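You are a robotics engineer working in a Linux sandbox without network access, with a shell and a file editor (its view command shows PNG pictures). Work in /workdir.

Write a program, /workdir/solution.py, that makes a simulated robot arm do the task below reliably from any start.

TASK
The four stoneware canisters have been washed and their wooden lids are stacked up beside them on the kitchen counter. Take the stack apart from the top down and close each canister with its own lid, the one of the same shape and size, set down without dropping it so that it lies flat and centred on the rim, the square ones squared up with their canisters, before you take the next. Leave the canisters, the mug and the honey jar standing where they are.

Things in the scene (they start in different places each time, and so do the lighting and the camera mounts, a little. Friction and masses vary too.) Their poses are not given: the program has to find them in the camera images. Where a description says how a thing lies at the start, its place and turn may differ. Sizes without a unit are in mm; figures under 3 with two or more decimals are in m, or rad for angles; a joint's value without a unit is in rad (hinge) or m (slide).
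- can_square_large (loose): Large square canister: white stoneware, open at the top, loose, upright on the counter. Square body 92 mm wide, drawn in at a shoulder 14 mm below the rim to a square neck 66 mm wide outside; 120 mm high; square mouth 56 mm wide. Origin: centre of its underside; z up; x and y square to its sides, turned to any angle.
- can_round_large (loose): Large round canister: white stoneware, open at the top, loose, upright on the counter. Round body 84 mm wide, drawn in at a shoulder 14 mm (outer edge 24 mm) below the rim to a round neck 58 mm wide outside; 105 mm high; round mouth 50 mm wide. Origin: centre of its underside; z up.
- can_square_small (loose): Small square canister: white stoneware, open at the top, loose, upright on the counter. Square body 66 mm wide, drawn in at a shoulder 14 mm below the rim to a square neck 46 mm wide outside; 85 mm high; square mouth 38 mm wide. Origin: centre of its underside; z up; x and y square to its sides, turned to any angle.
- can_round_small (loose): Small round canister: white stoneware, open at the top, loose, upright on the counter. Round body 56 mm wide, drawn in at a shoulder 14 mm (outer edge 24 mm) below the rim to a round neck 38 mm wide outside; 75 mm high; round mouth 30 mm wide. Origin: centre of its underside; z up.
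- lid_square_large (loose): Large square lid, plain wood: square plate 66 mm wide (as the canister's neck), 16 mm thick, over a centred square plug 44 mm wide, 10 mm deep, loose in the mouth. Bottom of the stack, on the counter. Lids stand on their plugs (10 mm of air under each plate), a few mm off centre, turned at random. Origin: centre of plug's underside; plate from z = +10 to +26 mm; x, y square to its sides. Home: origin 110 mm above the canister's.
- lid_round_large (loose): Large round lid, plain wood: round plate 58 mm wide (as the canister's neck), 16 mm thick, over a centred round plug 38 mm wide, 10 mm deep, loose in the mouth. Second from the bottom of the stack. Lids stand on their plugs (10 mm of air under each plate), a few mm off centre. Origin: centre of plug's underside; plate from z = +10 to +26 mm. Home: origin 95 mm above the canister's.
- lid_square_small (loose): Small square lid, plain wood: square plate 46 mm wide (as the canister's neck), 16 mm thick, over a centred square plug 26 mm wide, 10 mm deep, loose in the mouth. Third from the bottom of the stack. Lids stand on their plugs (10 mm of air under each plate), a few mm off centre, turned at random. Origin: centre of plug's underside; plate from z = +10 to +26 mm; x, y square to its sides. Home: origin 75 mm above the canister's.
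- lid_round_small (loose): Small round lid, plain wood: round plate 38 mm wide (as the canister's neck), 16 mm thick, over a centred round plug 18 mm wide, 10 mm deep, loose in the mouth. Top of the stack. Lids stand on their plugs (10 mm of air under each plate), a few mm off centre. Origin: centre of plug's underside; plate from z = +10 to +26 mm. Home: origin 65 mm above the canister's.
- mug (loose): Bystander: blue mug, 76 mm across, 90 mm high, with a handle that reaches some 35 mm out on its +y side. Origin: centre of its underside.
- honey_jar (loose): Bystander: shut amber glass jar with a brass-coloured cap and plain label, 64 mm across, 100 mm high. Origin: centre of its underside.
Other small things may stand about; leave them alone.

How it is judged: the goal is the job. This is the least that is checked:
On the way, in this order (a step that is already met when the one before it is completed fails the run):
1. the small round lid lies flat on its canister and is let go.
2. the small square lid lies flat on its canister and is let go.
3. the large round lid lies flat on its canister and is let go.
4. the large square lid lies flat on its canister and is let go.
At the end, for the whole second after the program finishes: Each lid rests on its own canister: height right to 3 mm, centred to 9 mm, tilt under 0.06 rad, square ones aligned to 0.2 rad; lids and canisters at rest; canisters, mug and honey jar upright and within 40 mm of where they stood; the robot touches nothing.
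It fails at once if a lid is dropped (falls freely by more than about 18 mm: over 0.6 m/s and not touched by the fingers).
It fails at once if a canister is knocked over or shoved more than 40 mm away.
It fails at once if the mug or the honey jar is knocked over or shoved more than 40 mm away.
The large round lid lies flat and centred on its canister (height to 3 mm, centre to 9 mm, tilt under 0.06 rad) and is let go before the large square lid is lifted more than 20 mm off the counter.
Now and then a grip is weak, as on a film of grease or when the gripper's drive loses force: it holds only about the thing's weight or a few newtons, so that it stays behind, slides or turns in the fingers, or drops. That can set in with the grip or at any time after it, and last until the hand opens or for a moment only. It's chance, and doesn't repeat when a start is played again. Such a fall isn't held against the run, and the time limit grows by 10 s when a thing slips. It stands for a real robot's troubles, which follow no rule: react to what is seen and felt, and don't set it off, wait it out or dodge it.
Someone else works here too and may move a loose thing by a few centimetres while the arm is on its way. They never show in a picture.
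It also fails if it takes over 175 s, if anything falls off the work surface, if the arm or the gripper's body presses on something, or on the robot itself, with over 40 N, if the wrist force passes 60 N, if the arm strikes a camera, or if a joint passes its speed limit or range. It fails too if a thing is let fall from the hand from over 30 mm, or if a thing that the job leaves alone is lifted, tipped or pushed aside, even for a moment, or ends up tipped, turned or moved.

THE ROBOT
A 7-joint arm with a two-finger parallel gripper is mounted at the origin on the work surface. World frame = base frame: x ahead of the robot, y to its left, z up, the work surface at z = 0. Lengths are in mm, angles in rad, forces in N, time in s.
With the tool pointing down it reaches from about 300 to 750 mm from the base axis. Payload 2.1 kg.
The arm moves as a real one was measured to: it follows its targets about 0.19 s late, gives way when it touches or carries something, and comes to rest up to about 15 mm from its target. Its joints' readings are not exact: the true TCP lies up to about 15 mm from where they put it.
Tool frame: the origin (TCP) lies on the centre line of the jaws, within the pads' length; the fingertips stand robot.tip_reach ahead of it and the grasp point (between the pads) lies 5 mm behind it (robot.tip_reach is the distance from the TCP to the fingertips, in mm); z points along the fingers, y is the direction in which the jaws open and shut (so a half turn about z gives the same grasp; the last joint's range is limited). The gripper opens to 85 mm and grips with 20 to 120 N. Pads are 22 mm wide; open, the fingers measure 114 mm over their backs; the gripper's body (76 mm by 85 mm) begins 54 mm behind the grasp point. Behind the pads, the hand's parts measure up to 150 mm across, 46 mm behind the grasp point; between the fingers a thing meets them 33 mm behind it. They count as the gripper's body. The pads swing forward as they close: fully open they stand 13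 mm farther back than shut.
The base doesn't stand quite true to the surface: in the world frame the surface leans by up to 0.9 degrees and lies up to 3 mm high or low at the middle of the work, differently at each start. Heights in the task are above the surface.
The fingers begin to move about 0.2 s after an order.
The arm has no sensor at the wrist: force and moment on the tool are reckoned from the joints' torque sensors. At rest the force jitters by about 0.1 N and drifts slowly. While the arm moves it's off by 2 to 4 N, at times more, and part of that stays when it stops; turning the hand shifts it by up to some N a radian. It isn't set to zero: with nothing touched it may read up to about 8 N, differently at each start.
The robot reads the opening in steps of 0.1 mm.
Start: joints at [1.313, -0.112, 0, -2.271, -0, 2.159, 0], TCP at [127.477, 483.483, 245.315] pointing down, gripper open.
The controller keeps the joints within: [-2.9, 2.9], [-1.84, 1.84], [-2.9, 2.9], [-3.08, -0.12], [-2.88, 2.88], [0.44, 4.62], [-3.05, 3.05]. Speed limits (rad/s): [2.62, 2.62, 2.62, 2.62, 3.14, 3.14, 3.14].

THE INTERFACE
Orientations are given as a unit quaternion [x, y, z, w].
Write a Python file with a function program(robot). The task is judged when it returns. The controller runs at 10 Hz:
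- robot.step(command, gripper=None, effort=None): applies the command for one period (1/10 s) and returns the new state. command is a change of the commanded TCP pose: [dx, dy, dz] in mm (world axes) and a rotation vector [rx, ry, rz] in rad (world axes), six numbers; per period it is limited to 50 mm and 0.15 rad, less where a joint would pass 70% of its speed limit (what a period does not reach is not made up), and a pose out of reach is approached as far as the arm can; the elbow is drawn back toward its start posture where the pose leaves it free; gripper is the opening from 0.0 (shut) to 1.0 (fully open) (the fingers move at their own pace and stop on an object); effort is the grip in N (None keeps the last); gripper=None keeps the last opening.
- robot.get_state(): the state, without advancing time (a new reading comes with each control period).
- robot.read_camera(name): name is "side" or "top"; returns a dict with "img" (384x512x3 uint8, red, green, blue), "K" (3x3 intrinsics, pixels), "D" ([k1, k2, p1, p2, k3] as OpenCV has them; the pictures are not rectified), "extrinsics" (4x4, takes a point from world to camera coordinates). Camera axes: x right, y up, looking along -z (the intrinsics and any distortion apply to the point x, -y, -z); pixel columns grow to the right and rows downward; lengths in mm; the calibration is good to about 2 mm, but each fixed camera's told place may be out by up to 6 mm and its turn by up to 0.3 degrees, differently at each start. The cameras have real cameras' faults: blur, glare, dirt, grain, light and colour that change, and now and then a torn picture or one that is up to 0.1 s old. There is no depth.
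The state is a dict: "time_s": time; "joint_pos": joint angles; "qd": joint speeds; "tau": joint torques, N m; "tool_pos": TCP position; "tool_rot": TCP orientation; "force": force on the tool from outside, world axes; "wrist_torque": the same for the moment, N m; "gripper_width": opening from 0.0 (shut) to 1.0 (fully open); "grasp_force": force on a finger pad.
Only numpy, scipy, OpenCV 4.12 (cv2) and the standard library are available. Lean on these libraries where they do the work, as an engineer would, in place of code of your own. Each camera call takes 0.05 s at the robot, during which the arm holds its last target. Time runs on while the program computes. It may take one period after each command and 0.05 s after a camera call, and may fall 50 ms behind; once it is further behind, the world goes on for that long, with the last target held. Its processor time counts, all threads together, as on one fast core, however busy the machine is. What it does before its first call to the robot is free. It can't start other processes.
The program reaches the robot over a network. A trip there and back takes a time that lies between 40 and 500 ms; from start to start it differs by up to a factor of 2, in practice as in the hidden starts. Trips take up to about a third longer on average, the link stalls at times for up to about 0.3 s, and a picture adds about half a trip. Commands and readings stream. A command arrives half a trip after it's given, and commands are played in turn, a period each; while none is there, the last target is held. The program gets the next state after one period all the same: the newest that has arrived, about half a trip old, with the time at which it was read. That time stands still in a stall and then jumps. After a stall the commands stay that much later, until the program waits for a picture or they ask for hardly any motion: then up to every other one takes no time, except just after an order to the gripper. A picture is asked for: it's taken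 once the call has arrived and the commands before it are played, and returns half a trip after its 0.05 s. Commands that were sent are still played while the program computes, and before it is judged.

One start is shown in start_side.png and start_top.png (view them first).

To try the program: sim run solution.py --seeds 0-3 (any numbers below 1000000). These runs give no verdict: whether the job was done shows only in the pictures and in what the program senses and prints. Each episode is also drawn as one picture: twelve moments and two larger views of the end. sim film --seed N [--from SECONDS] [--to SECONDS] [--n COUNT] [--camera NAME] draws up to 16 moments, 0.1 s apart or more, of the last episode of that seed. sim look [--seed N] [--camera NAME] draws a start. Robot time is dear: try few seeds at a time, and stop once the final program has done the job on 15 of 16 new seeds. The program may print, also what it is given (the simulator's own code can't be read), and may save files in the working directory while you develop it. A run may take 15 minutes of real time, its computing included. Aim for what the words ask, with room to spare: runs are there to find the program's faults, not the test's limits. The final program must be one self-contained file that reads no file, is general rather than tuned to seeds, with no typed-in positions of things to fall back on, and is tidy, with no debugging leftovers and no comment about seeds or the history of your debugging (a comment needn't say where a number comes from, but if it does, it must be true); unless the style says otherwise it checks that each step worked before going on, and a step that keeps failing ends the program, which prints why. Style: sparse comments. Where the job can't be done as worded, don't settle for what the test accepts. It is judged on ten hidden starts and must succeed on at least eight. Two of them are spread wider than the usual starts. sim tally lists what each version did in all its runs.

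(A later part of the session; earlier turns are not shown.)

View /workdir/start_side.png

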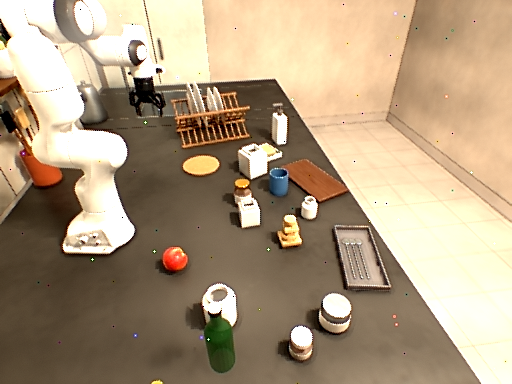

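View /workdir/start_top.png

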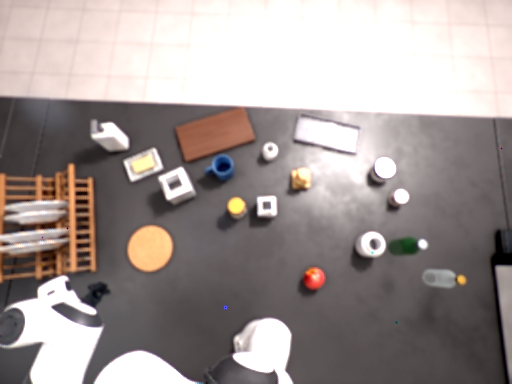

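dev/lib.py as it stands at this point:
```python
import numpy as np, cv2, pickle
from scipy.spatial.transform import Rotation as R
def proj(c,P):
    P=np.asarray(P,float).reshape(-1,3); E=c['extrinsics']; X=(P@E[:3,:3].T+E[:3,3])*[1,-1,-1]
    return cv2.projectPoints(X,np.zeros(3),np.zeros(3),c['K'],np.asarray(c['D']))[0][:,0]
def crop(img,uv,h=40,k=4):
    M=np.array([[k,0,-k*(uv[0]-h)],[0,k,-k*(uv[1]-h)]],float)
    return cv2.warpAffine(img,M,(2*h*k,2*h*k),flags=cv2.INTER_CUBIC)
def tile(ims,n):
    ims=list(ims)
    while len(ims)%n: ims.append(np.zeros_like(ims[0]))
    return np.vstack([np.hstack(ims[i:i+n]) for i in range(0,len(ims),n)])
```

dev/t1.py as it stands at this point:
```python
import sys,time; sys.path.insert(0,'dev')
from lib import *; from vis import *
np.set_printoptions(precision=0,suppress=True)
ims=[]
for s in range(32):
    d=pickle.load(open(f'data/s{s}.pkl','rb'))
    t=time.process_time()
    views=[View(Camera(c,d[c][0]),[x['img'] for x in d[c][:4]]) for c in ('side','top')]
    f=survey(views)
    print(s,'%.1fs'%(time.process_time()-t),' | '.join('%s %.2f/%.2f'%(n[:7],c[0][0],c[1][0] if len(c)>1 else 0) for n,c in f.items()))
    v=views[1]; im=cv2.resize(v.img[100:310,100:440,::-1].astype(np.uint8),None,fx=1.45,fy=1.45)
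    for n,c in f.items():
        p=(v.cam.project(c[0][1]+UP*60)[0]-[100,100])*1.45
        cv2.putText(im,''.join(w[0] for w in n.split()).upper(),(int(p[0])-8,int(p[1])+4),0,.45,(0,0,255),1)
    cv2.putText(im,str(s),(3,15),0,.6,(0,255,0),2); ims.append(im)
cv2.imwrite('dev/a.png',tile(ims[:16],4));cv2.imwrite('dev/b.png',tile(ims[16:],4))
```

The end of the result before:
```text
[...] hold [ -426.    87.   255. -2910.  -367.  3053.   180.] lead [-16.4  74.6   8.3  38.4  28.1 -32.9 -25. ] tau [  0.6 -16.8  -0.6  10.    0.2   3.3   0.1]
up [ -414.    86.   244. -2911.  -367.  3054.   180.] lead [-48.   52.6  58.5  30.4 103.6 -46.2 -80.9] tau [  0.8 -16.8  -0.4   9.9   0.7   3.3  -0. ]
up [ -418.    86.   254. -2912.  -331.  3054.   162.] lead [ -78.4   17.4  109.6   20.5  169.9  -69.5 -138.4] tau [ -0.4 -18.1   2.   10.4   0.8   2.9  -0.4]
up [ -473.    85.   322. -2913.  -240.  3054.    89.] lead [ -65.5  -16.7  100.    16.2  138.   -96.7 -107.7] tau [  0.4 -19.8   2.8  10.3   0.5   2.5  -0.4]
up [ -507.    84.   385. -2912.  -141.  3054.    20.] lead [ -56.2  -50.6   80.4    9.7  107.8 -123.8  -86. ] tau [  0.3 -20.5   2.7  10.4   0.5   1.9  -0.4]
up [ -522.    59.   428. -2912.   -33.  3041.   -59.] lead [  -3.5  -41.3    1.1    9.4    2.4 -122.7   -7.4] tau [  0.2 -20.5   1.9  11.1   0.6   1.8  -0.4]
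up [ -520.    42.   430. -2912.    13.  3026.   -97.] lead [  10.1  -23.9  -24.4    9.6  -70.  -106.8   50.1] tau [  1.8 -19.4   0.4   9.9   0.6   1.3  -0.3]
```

```bash
cd /workdir; cat > dev/p1.py <<'E'
"""Closes four canisters with their lids, taken from a stack.

Models of the things and of the hand are matched to both cameras' pictures. The matches and
every touch go into one least-squares estimate of the things' places and of the errors of
the cameras, the joints and the counter.
"""
import itertools
from dataclasses import dataclass

import cv2
import numpy as np
from scipy.spatial.transform import Rotation

cv2.setNumThreads(1)

# square, body width, neck and lid width, mouth width, height
CANS = {
    "small round": (False, 56, 38, 30, 75),
    "small square": (True, 66, 46, 38, 85),
    "large round": (False, 84, 58, 50, 105),
    "large square": (True, 92, 66, 56, 120),
}
ORDER = list(CANS)
PLUG, LID = 10.0, 26.0
OPENING = 85.0
QUARTER = np.pi / 2
UP = np.array([0.0, 0.0, 1.0])
# modified Denavit-Hartenberg table: a, d, twist in quarter turns
LINKS = [(0, 333, 0), (0, 0, -1), (0, 316, 1), (82.5, 0, 1), (-82.5, 384, -1), (0, 0, 1), (88, 0, 1)]

# lightness, warmth, and two shading terms that are fitted to each picture
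WHITE, WHITE_SIDE, MOUTH = (1, 0, 0, 0), (0.65, 0, 1, 0), (0.3, 0, 0, 1)
WOOD, WOOD_SIDE, WOOD_BELOW, WOOD_DARK = (0.8, 0.4, 0, 0), (0.4, 0.4, 1, 0), (0.6, 0.4, 0, 1), (0.1, 0.25, 1, 0)
BLACK, BLUE, BRASS, AMBER = (-0.6, 0, 0, 0), (0, -0.8, 0, 0), (0.6, 0.9, 0, 0), (0.25, 0.2, 0, 1)


class Failure(Exception):
    pass


def wrap(angle, period):
    return (angle + period / 2) % period - period / 2


def spin(yaw):
    return Rotation.from_rotvec(UP * yaw).as_matrix()


def pointing_down(yaw):
    return spin(yaw) @ np.diag([1.0, -1.0, -1.0])


def joint_axes(q):
    """A point on each joint's axis, and its direction."""
    R, p, points, axes = np.eye(3), np.zeros(3), [], []
    turns = Rotation.from_euler("XZ", [(link[2] * QUARTER, angle) for link, angle in zip(LINKS, q)])
    for (a, d, _), turn in zip(LINKS, turns.as_matrix()):
        p = p + R[:, 0] * a
        R = R @ turn
        p = p + R[:, 2] * d
        points.append(p)
        axes.append(R[:, 2])
    return np.array(points), np.array(axes)


def jacobian(q, point):
    points, axes = joint_axes(q)
    return np.hstack([np.cross(axes, point - points), axes]).T


# Shapes are lists of convex solids: (lower ring, upper ring, side colour, top colour).

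def ring(square, width, z):
    n = 4 if square else 16
    a = (np.arange(n) + 0.5) * 2 * np.pi / n
    r = width / 2 * (np.sqrt(2) if square else 1.013)
    return np.stack([r * np.cos(a), r * np.sin(a), np.full(n, float(z))], 1)


def prism(square, width, z0, z1, side, top=None, top_width=None):
    return ring(square, width, z0), ring(square, top_width or width, z1), side, top or side


def placed(shape, pos, rot=np.eye(3)):
    return [(a @ rot.T + pos, b @ rot.T + pos, side, top) for a, b, side, top in shape]


def can_shape(name):
    square, body, neck, mouth, h = CANS[name]
    trunk = [prism(square, body, 0, h - (14 if square else 24), WHITE_SIDE, WHITE)]
    if not square:
        trunk.append(prism(False, body, h - 24, h - 14, WHITE, top_width=neck))
    return trunk + [prism(square, neck, h - 14, h, WHITE_SIDE, WHITE), prism(square, mouth, h, h, MOUTH)]


def lid_shape(name, top=WOOD):
    square, _, plate, _, _ = CANS[name]
    return [prism(square, plate - 20, 0, PLUG, WOOD_DARK), prism(square, plate, PLUG, LID, WOOD_SIDE, top)]


def stack_shape(names):
    """Only the bottom lid's turn is modelled: a square lid above it is drawn round."""
    shape = []
    for level, name in enumerate(names[::-1]):
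        top = WOOD if name == names[0] else WOOD_BELOW
        square, _, plate, _, _ = CANS[name]
        lid = lid_shape(name, top)
        if square and level:
            lid = [prism(False, plate - 17, 0, PLUG, WOOD_DARK), prism(False, plate + 5, PLUG, LID, WOOD_SIDE, top)]
        shape += placed(lid, UP * LID * level)
    return shape


MUG = [prism(False, 76, 0, 90, BLUE)]
JAR = [prism(False, 64, 0, 14, AMBER), prism(False, 64, 14, 50, WHITE_SIDE), prism(False, 64, 50, 66, AMBER),
       prism(False, 64, 66, 84, AMBER, top_width=46), prism(False, 54, 89, 100, (0.2, 0.6, 1, 0), BRASS)]
WRIST_DISC_Z = -330.0
WRIST_DISC = [prism(False, 62, 0, 0, BLACK)]
WRIST_BULGE = [prism(False, 190, -215, -160, BLACK)]


def pad_swing(width):
    """How far the fingertips stand back from where they are when shut."""
    return 57.2 - np.sqrt(57.5 ** 2 - (width / 2 - 5.7) ** 2)


def hand_shape(width):
    """The gripper's body and its two fingers, in the tool frame."""
    def bar(a, b, thick, wide):
        along = (b - a) / np.linalg.norm(b - a)
        side = np.array([-along[1], along[0]]) * thick / 2
        a, b = a - along * thick / 3, b + along * thick / 3
        outline = np.array([a + side, a - side, b - side, b + side])
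        return np.c_[np.full(4, -wide / 2), outline], np.c_[np.full(4, wide / 2), outline], BLACK, BLACK

    inner, outer = np.array([13.2, -87.7]), np.array([30.6, -93.7])
    joint = np.array([width / 2 + 7.5, -30.5 - pad_swing(width)])
    angle = 0.8 * (1 - width / OPENING)
    knuckle = outer + spin(angle)[:2, :2] @ [31.5, -4.1]
    heel = joint + [18.0, -6.5]
    finger = [bar(inner, joint, 12, 39), bar(outer, knuckle, 13, 24), bar(knuckle, heel, 11, 27),
              bar(heel, joint, 11, 27), bar(joint + [-1, 0], joint + [-1, 20], 11, 18),
              bar(joint + [-3.7, 9.5], joint + [-3.7, 42], 7.5, 22)]
    body = [prism(False, 75, -160, -118, BLACK), bar(np.array([0, -105.0]), np.array([0, -99.0]), 75, 42)]
    return body, [finger, placed(finger, np.zeros(3), spin(np.pi))]


class Camera:
    def __init__(self, name, shot):
        self.name = name
        self.K, self.D = np.array(shot["K"], float), np.array(shot["D"], float)
        E = np.diag([1.0, -1.0, -1.0]) @ np.array(shot["extrinsics"], float)[:3]
        self.rvec, self.tvec = cv2.Rodrigues(E[:, :3].copy())[0], E[:, 3].copy()
        self.R = E[:, :3]
        self.pos = -self.R.T @ self.tvec
        self.blur = {"side": 0.85, "top": 1.25}[name]

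    def project(self, points):
        return cv2.projectPoints(np.reshape(points, (-1, 3)), self.rvec, self.tvec, self.K, self.D)[0][:, 0]

    def slope(self, point):
        """Pixels per mm of world motion at a point."""
        return cv2.projectPoints(point[None], self.rvec, self.tvec, self.K, self.D)[1][:, 3:6] @ self.R

    def window(self, solids):
        px = self.project(np.concatenate([r for s in solids for r in s[:2]]))
        corner = np.floor(px.min(0)).astype(int) - 4
        return corner, np.ceil(px.max(0)).astype(int) + 5 - corner

    def paint(self, solids, window, fine=4):
        corner, (w, h) = window
        img = np.zeros((h * fine, w * fine, 4), np.float32)
        if solids:
            px = self.project(np.concatenate([r for s in solids for r in s[:2]]))
            px = np.round(((px - corner + 0.5) * fine - 0.5) * 16).astype(np.int32)
        for ring0, _, side, top in solids:
            n = len(ring0)
            cv2.fillConvexPoly(img, cv2.convexHull(px[:2 * n]), side, shift=4)
            if top != side:
                cv2.fillConvexPoly(img, px[n:2 * n], top, shift=4)
            px = px[2 * n:]
        return cv2.resize(img, (w, h), interpolation=cv2.INTER_AREA)

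    def outline(self, solids, window):
        mask = self.paint([(a, b, WHITE, WHITE) for a, b, _, _ in solids], window, 1)[..., 0]
        return cv2.dilate(mask, np.ones((3, 3), np.uint8))


def gradient(plane, sigma):
    smooth = cv2.GaussianBlur(plane, (0, 0), sigma)
    return np.dstack([cv2.Sobel(smooth, cv2.CV_32F, dx, 1 - dx, scale=0.125) for dx in (1, 0)])


def power(field):
    return np.einsum("ijk,ijk->ij", field, field)


@dataclass
class Match:
    shift: np.ndarray
    quality: float
    strength: float


class View:
    """The mean of a camera's frames, as contrast-normalised edges of lightness and of warmth."""
    MARGIN = 100

    def __init__(self, cam, frames):
        self.cam = cam
        img = np.mean(frames, 0, dtype=np.float32)
        smooth = cv2.medianBlur(img, 3)
        stuck = np.abs(img - smooth) > 25 + cv2.morphologyEx(smooth, cv2.MORPH_GRADIENT, np.ones((3, 3)))
        img = np.where(stuck, smooth, img)
        counter = np.s_[150:300:3, 150:330:3]
        grey = np.median(img[counter], (0, 1)) + 10
        r, g, b = cv2.split(img)
        warm = r * grey[1] / grey[0] - b * grey[1] / grey[2]
        warm = np.minimum(np.abs(warm), np.abs(r - b) * 2) * np.sign(warm)
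        edges = [gradient((r + g + b) / 3, 0.7), gradient(warm.astype(np.float32), 1.0)]
        total = power(edges[0]) + power(edges[1])
        level = np.sqrt(cv2.GaussianBlur(total, (0, 0), 3.0) + 2 * np.median(total[counter]) + 0.1)
        self.light, self.warm = (cv2.copyMakeBorder(e / level[..., None], *[self.MARGIN] * 4, cv2.BORDER_CONSTANT)
                                 for e in edges)

    def patches(self, window, reach):
        (x, y), (w, h) = window[0] + self.MARGIN - reach, window[1] + 2 * reach
        if min(x, y) < 0 or x + w > self.light.shape[1] or y + h > self.light.shape[0]:
            return [np.zeros((h, w, 2), np.float32)] * 2
        return self.light[y:y + h, x:x + w], self.warm[y:y + h, x:x + w]

    def surface(self, solids, reach, behind=(), front=(), quick=False):
        """For each shift of up to `reach` pixels: the edge strength the model explains, and its share."""
        cam = self.cam
        window = cam.window(solids)
        planes = cv2.split(cam.paint([*behind, *solids], window, 2 if quick else 4))
        light, warm = gradient(planes[0], cam.blur), gradient(planes[1], cam.blur + 0.3)
        mask = cv2.blur(cv2.dilate(cam.outline(solids, window), np.ones((3, 3), np.uint8)), (3, 3))
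        if front:
            mask *= 1 - cv2.blur(cam.outline(front, window), (3, 3))
        weight = (mask / np.sqrt(cv2.GaussianBlur(power(light) + power(warm), (0, 0), 3.0) + 1e-3))[..., None]
        seen_light, seen_warm = self.patches(window, reach)
        bases = [light]
        if not quick:
            bloom = gradient(np.sqrt(power(light)), 0.4)
            bases += [gradient(planes[2], cam.blur) * 0.3, gradient(planes[3], cam.blur) * 0.3, bloom]
        bases = np.array(bases) * weight
        flat = bases.reshape(len(bases), -1)
        gram = flat @ flat.T
        gram += np.diag([1e-3] + [0.03 * gram[0, 0] + 1e-3] * (len(bases) - 1))
        hits = np.array([cv2.matchTemplate(seen_light, b, cv2.TM_CCORR) for b in bases])
        explained = np.einsum("kij,kl,lij->ij", hits, np.linalg.inv(gram), hits) * (hits[0] > 0)
        size = gram[0, 0]
        if planes[1].any():
            warm *= weight
            hit = cv2.matchTemplate(seen_warm, warm, cv2.TM_CCORR) / np.sqrt(power(warm).sum() + 1e-3)
            explained = np.maximum(explained + hit * np.abs(hit), 0)
            size += power(warm).sum()
        present = cv2.matchTemplate(power(seen_light) + power(seen_warm), mask * mask, cv2.TM_CCORR)
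        return explained.astype(np.float32), (explained / (present + 0.1 * size + 10)).astype(np.float32)

    def match(self, solids, reach, behind=(), front=()):
        explained, share = self.surface(solids, reach + 1, behind, front)
        row, col = np.array(np.unravel_index(explained[1:-1, 1:-1].argmax(), (2 * reach + 1,) * 2)) + 1
        near = np.sqrt(explained[row - 1:row + 2, col - 1:col + 2])
        du, dv = summit(near[1]), summit(near[:, 1])
        gain = ((near[1, 1] + du * (near[1, 2] - near[1, 0]) / 4 + dv * (near[2, 1] - near[0, 1]) / 4)
                / (near[1, 1] + 1e-6)) ** 2
        inside = near[1, 1] >= max(near[1].max(), near[:, 1].max())
        return Match(np.array([col + du, row + dv]) - reach - 1, float(share[row, col] * gain * inside),
                     float(explained[row, col] * gain))


def summit(three):
    """Offset of the top of the parabola through three evenly spaced values."""
    a, b, c = three
    return float(np.clip((c - a) / (2 * max(2 * b - a - c, 1e-6)), -0.6, 0.6))


@dataclass
class Sighting:
    pos: np.ndarray
    yaw: float
    score: float


def sweep(views, shape, centre, half, yaws):
    """The places within `half` of `centre` where an upright shape fits, best first."""
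    g = np.arange(-half, half + 0.1, 3.0)
    grid = np.stack([*np.meshgrid(g, g), np.zeros((len(g), len(g)))], -1) + centre
    mid = UP * 0.7 * shape[-1][1][0, 2]
    total = np.zeros((len(yaws), len(g), len(g)), np.float32)
    for view in views:
        coarse = grid[::len(g) // 2, ::len(g) // 2]
        shift = (view.cam.project(coarse + mid) - view.cam.project(centre + mid)).reshape(3, 3, 2)
        u = np.linspace(-1, 1, len(g))
        blend = np.stack([u * (u - 1) / 2, 1 - u * u, u * (u + 1) / 2], 1)
        shift = np.einsum("ia,jb,abk->ijk", blend, blend, shift, optimize=True)
        reach = int(np.abs(shift).max()) + 4
        for i, yaw in enumerate(yaws):
            share = view.surface(placed(shape, centre, spin(yaw)), reach, quick=True)[1]
            if view.cam.name == "side" and len(views) > 1:
                share = cv2.dilate(share, np.ones((7, 7), np.uint8))
            total[i] += cv2.remap(share, (shift + reach).astype(np.float32), None, cv2.INTER_LINEAR)
    best, yaw = total.max(0) / len(views), np.asarray(yaws)[total.argmax(0)]
    peaks = (best == cv2.dilate(best, np.ones((11, 11), np.uint8))) & (best > 0.03)
    return sorted(map(Sighting, grid[peaks], yaw[peaks], best[peaks]), key=lambda s: -s.score)


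SQUARE_YAWS = np.arange(5) * QUARTER / 5


def search_counter(views, shape, yaws, count=5):
    found = []
    for x, y in itertools.product((375, 530, 685), np.linspace(-465, 465, 7)):
        if np.hypot(x, y) < 800:
            found += sweep(views, shape, np.array([x, y, 0.0]), 84, yaws)
    kept = []
    for s in sorted(found, key=lambda s: -s.score):
        if np.hypot(*s.pos[:2]) < 780 and all(np.linalg.norm(s.pos - k.pos) > 35 for k in kept):
            kept.append(s)
            if len(kept) == count:
                break
    return kept


def best_turn(rate, yaws):
    """The yaw, between evenly spaced trials, that `rate` likes best."""
    step = yaws[1] - yaws[0]
    values = [rate(y) for y in yaws]
    i = int(np.argmax(values))
    before = values[i - 1] if i else rate(yaws[0] - step)
    after = values[i + 1] if i + 1 < len(yaws) else rate(yaws[-1] + step)
    return yaws[i] + step * summit([before, values[i], after])


def survey(views):
    """Finds the canisters, the stack, the mug and the jar, each in a place of its own."""
    kinds = {name: (can_shape(name), CANS[name][0]) for name in ORDER}
    kinds.update({"stack": (stack_shape(ORDER), True), "mug": (MUG, False), "jar": (JAR, False)})
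    options = {}
    for name, (shape, square) in kinds.items():
        options[name] = search_counter(views, shape, SQUARE_YAWS if square else [0.0])
        if not options[name]:
            raise Failure(f"cannot see the {name}")
        for s in options[name]:
            def fits(yaw):
                return [v.match(placed(shape, s.pos, spin(yaw)), 5 if v.cam.name == "side" else 2) for v in views]
            if square:
                s.yaw = best_turn(lambda y: sum(m.strength for m in fits(y)), s.yaw + np.array([-0.15, 0, 0.15]))
            s.fits = fits(s.yaw)
            s.score = np.mean([m.quality for m in s.fits])
    total = sum(np.ix_(*[[s.score for s in found] for found in options.values()]))
    for (i, a), (j, b) in itertools.combinations(enumerate(options.values()), 2):
        clash = np.array([[np.linalg.norm(s.pos - t.pos) < 55 for t in b] for s in a])
        total = total - 10 * clash.reshape([len(a) if k == i else len(b) if k == j else 1 for k in range(total.ndim)])
    picks = np.unravel_index(total.argmax(), total.shape)
    return {name: found[i] for (name, found), i in zip(options.items(), picks)}, options
E
cat > dev/t1.py <<'E'
import sys,time; sys.path.insert(0,'dev')
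from lib import *; from p1 import *
np.set_printoptions(precision=1,suppress=True)
ims=[];res={}
for s in range(32):
    d=pickle.load(open(f'data/s{s}.pkl','rb'))
    t=time.process_time()
    views=[View(Camera(c,d[c][0]),[x['img'] for x in d[c][:4]]) for c in ('side','top')]
    f,o=survey(views);res[s]=f
    def rival(n): return max([x.score for x in o[n] if all(np.linalg.norm(x.pos-k.pos)>55 for k in f.values())]+[0])
    print(s,'%.1fs'%(time.process_time()-t),' | '.join('%s %.2f,%.2f/%.2f'%(''.join(w[0] for w in n.split()),c.fits[0].quality,c.fits[1].quality,rival(n)) for n,c in f.items()))
    v=views[1]; im=cv2.resize(d['top'][0]['img'][100:310,100:440,::-1].astype(np.uint8),None,fx=1.45,fy=1.45)
    for n,c in f.items():
        p=(v.cam.project(c.pos+UP*60)[0]-[100,100])*1.45
        cv2.putText(im,''.join(w[0] for w in n.split()).upper(),(int(p[0])-8,int(p[1])+4),0,.45,(0,0,255),1)
    cv2.putText(im,str(s),(3,15),0,.6,(0,255,0),2); ims.append(im)
cv2.imwrite('dev/a.png',tile(ims[:16],4));cv2.imwrite('dev/b.png',tile(ims[16:],4))
pickle.dump(res,open('data/survey.pkl','wb'))
E
python3 dev/t1.py
```

View /workdir/dev/a.png

View /workdir/dev/b.png

```text
0 2.1s sr 0.59,0.82/0.00 | ss 0.49,0.76/0.19 | lr 0.39,0.71/0.13 | ls 0.40,0.67/0.12 | s 0.29,0.51/0.00 | m 0.10,0.29/0.09 | j 0.42,0.80/0.14
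1 2.0s sr 0.53,0.82/0.54 | ss 0.35,0.76/0.35 | lr 0.43,0.69/0.20 | ls 0.43,0.63/0.22 | s 0.41,0.66/0.32 | m 0.29,0.35/0.08 | j 0.45,0.67/0.30
2 2.1s sr 0.32,0.80/0.26 | ss 0.29,0.71/0.16 | lr 0.30,0.81/0.10 | ls 0.20,0.54/0.15 | s 0.11,0.74/0.22 | m 0.03,0.30/0.05 | j 0.00,0.27/0.00
3 2.1s sr 0.30,0.60/0.33 | ss 0.27,0.77/0.28 | lr 0.33,0.74/0.16 | ls 0.53,0.66/0.24 | s 0.36,0.72/0.36 | m 0.03,0.30/0.03 | j 0.28,0.51/0.38
4 2.0s sr 0.34,0.83/0.53 | ss 0.56,0.72/0.34 | lr 0.52,0.69/0.19 | ls 0.47,0.66/0.21 | s 0.30,0.69/0.31 | m 0.04,0.41/0.06 | j 0.40,0.81/0.41
5 2.1s sr 0.40,0.82/0.52 | ss 0.53,0.75/0.22 | lr 0.38,0.74/0.15 | ls 0.32,0.71/0.16 | s 0.20,0.62/0.34 | m 0.11,0.27/0.04 | j 0.16,0.68/0.32
6 2.1s sr 0.30,0.78/0.22 | ss 0.41,0.74/0.31 | lr 0.49,0.60/0.21 | ls 0.25,0.63/0.19 | s 0.19,0.62/0.21 | m 0.04,0.29/0.07 | j 0.24,0.63/0.26
7 2.1s sr 0.32,0.71/0.51 | ss 0.37,0.74/0.19 | lr 0.52,0.72/0.20 | ls 0.33,0.69/0.14 | s 0.30,0.61/0.22 | m 0.24,0.29/0.03 | j 0.41,0.79/0.14
8 2.1s sr 0.73,0.86/0.57 | ss 0.75,0.81/0.31 | lr 0.53,0.69/0.21 | ls 0.59,0.68/0.20 | s 0.48,0.71/0.28 | m 0.27,0.35/0.06 | j 0.38,0.72/0.22
9 2.3s sr 0.49,0.62/0.52 | ss 0.57,0.70/0.14 | lr 0.53,0.63/0.08 | ls 0.32,0.42/0.10 | s 0.18,0.46/0.28 | m 0.14,0.18/0.10 | j 0.44,0.56/0.29
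10 2.1s sr 0.63,0.83/0.30 | ss 0.51,0.76/0.29 | lr 0.61,0.69/0.10 | ls 0.53,0.72/0.30 | s 0.24,0.62/0.31 | m 0.18,0.38/0.05 | j 0.48,0.68/0.28
11 2.3s sr 0.56,0.75/0.59 | ss 0.65,0.67/0.00 | lr 0.68,0.71/0.23 | ls 0.56,0.61/0.11 | s 0.24,0.46/0.28 | m 0.19,0.31/0.08 | j 0.45,0.46/0.41
12 2.5s sr 0.71,0.73/0.31 | ss 0.55,0.38/0.30 | lr 0.68,0.69/0.27 | ls 0.61,0.65/0.31 | s 0.61,0.68/0.29 | m 0.38,0.27/0.07 | j 0.65,0.59/0.00
13 2.4s sr 0.37,0.83/0.24 | ss 0.45,0.82/0.18 | lr 0.38,0.79/0.14 | ls 0.31,0.71/0.17 | s 0.41,0.81/0.17 | m 0.09,0.20/0.05 | j 0.34,0.71/0.13
14 2.3s sr 0.36,0.81/0.22 | ss 0.70,0.77/0.00 | lr 0.66,0.80/0.00 | ls 0.55,0.65/0.15 | s 0.40,0.33/0.31 | m 0.11,0.28/0.04 | j 0.45,0.22/0.28
15 2.4s sr 0.64,0.76/0.00 | ss 0.30,0.73/0.21 | lr 0.49,0.70/0.20 | ls 0.44,0.43/0.18 | s 0.46,0.75/0.29 | m 0.27,0.20/0.05 | j 0.34,0.70/0.30
16 2.4s sr 0.66,0.62/0.54 | ss 0.63,0.71/0.28 | lr 0.64,0.69/0.21 | ls 0.59,0.74/0.19 | s 0.40,0.74/0.14 | m 0.25,0.31/0.06 | j 0.14,0.75/0.30
17 2.5s sr 0.53,0.83/0.54 | ss 0.52,0.77/0.11 | lr 0.59,0.73/0.27 | ls 0.58,0.71/0.31 | s 0.23,0.64/0.00 | m 0.08,0.40/0.11 | j 0.24,0.38/0.00
18 2.3s sr 0.52,0.78/0.55 | ss 0.46,0.66/0.34 | lr 0.52,0.69/0.15 | ls 0.59,0.66/0.29 | s 0.35,0.36/0.00 | m 0.18,0.31/0.05 | j 0.34,0.50/0.00
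19 2.5s sr 0.70,0.73/0.43 | ss 0.58,0.62/0.19 | lr 0.65,0.73/0.18 | ls 0.67,0.69/0.23 | s 0.44,0.61/0.00 | m 0.41,0.34/0.03 | j 0.59,0.81/0.00
20 2.3s sr 0.59,0.82/0.00 | ss 0.58,0.80/0.30 | lr 0.51,0.73/0.16 | ls 0.49,0.64/0.21 | s 0.52,0.64/0.34 | m 0.17,0.22/0.06 | j 0.50,0.74/0.36
21 2.3s sr 0.49,0.67/0.45 | ss 0.46,0.76/0.10 | lr 0.48,0.66/0.20 | ls 0.62,0.69/0.17 | s 0.43,0.55/0.23 | m 0.24,0.32/0.05 | j 0.43,0.63/0.26
22 2.3s sr 0.67,0.67/0.27 | ss 0.37,0.77/0.29 | lr 0.52,0.76/0.22 | ls 0.39,0.73/0.16 | s 0.19,0.67/0.27 | m 0.13,0.28/0.05 | j 0.44,0.59/0.29
23 2.3s sr 0.68,0.74/0.51 | ss 0.49,0.76/0.17 | lr 0.48,0.75/0.20 | ls 0.57,0.30/0.25 | s 0.41,0.73/0.21 | m 0.18,0.20/0.11 | j 0.53,0.77/0.32
24 2.4s sr 0.10,0.82/0.35 | ss 0.40,0.75/0.32 | lr 0.00,0.73/0.09 | ls 0.31,0.65/0.09 | s 0.18,0.71/0.26 | m 0.03,0.39/0.04 | j 0.26,0.71/0.25
25 2.2s sr 0.68,0.79/0.19 | ss 0.69,0.79/0.27 | lr 0.55,0.60/0.15 | ls 0.50,0.70/0.17 | s 0.41,0.63/0.26 | m 0.34,0.30/0.03 | j 0.47,0.43/0.00
26 2.2s sr 0.73,0.84/0.57 | ss 0.63,0.74/0.19 | lr 0.74,0.72/0.16 | ls 0.63,0.67/0.15 | s 0.55,0.81/0.30 | m 0.38,0.33/0.08 | j 0.49,0.86/0.00
27 2.2s sr 0.62,0.80/0.48 | ss 0.57,0.75/0.09 | lr 0.56,0.82/0.21 | ls 0.53,0.72/0.17 | s 0.38,0.60/0.21 | m 0.26,0.28/0.04 | j 0.44,0.49/0.23
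28 2.3s sr 0.45,0.79/0.26 | ss 0.58,0.73/0.27 | lr 0.41,0.77/0.19 | ls 0.43,0.78/0.17 | s 0.53,0.72/0.27 | m 0.11,0.29/0.04 | j 0.49,0.73/0.21
29 2.3s sr 0.21,0.77/0.42 | ss 0.47,0.73/0.18 | lr 0.28,0.70/0.16 | ls 0.44,0.69/0.12 | s 0.14,0.67/0.22 | m 0.11,0.16/0.06 | j 0.42,0.26/0.14
30 2.3s sr 0.65,0.70/0.00 | ss 0.51,0.74/0.33 | lr 0.72,0.75/0.25 | ls 0.60,0.61/0.23 | s 0.58,0.76/0.34 | m 0.24,0.19/0.06 | j 0.56,0.68/0.33
31 2.3s sr 0.59,0.79/0.56 | ss 0.18,0.71/0.26 | lr 0.51,0.66/0.23 | ls 0.61,0.65/0.25 | s 0.28,0.60/0.00 | m 0.25,0.28/0.04 | j 0.21,0.72/0.00
```

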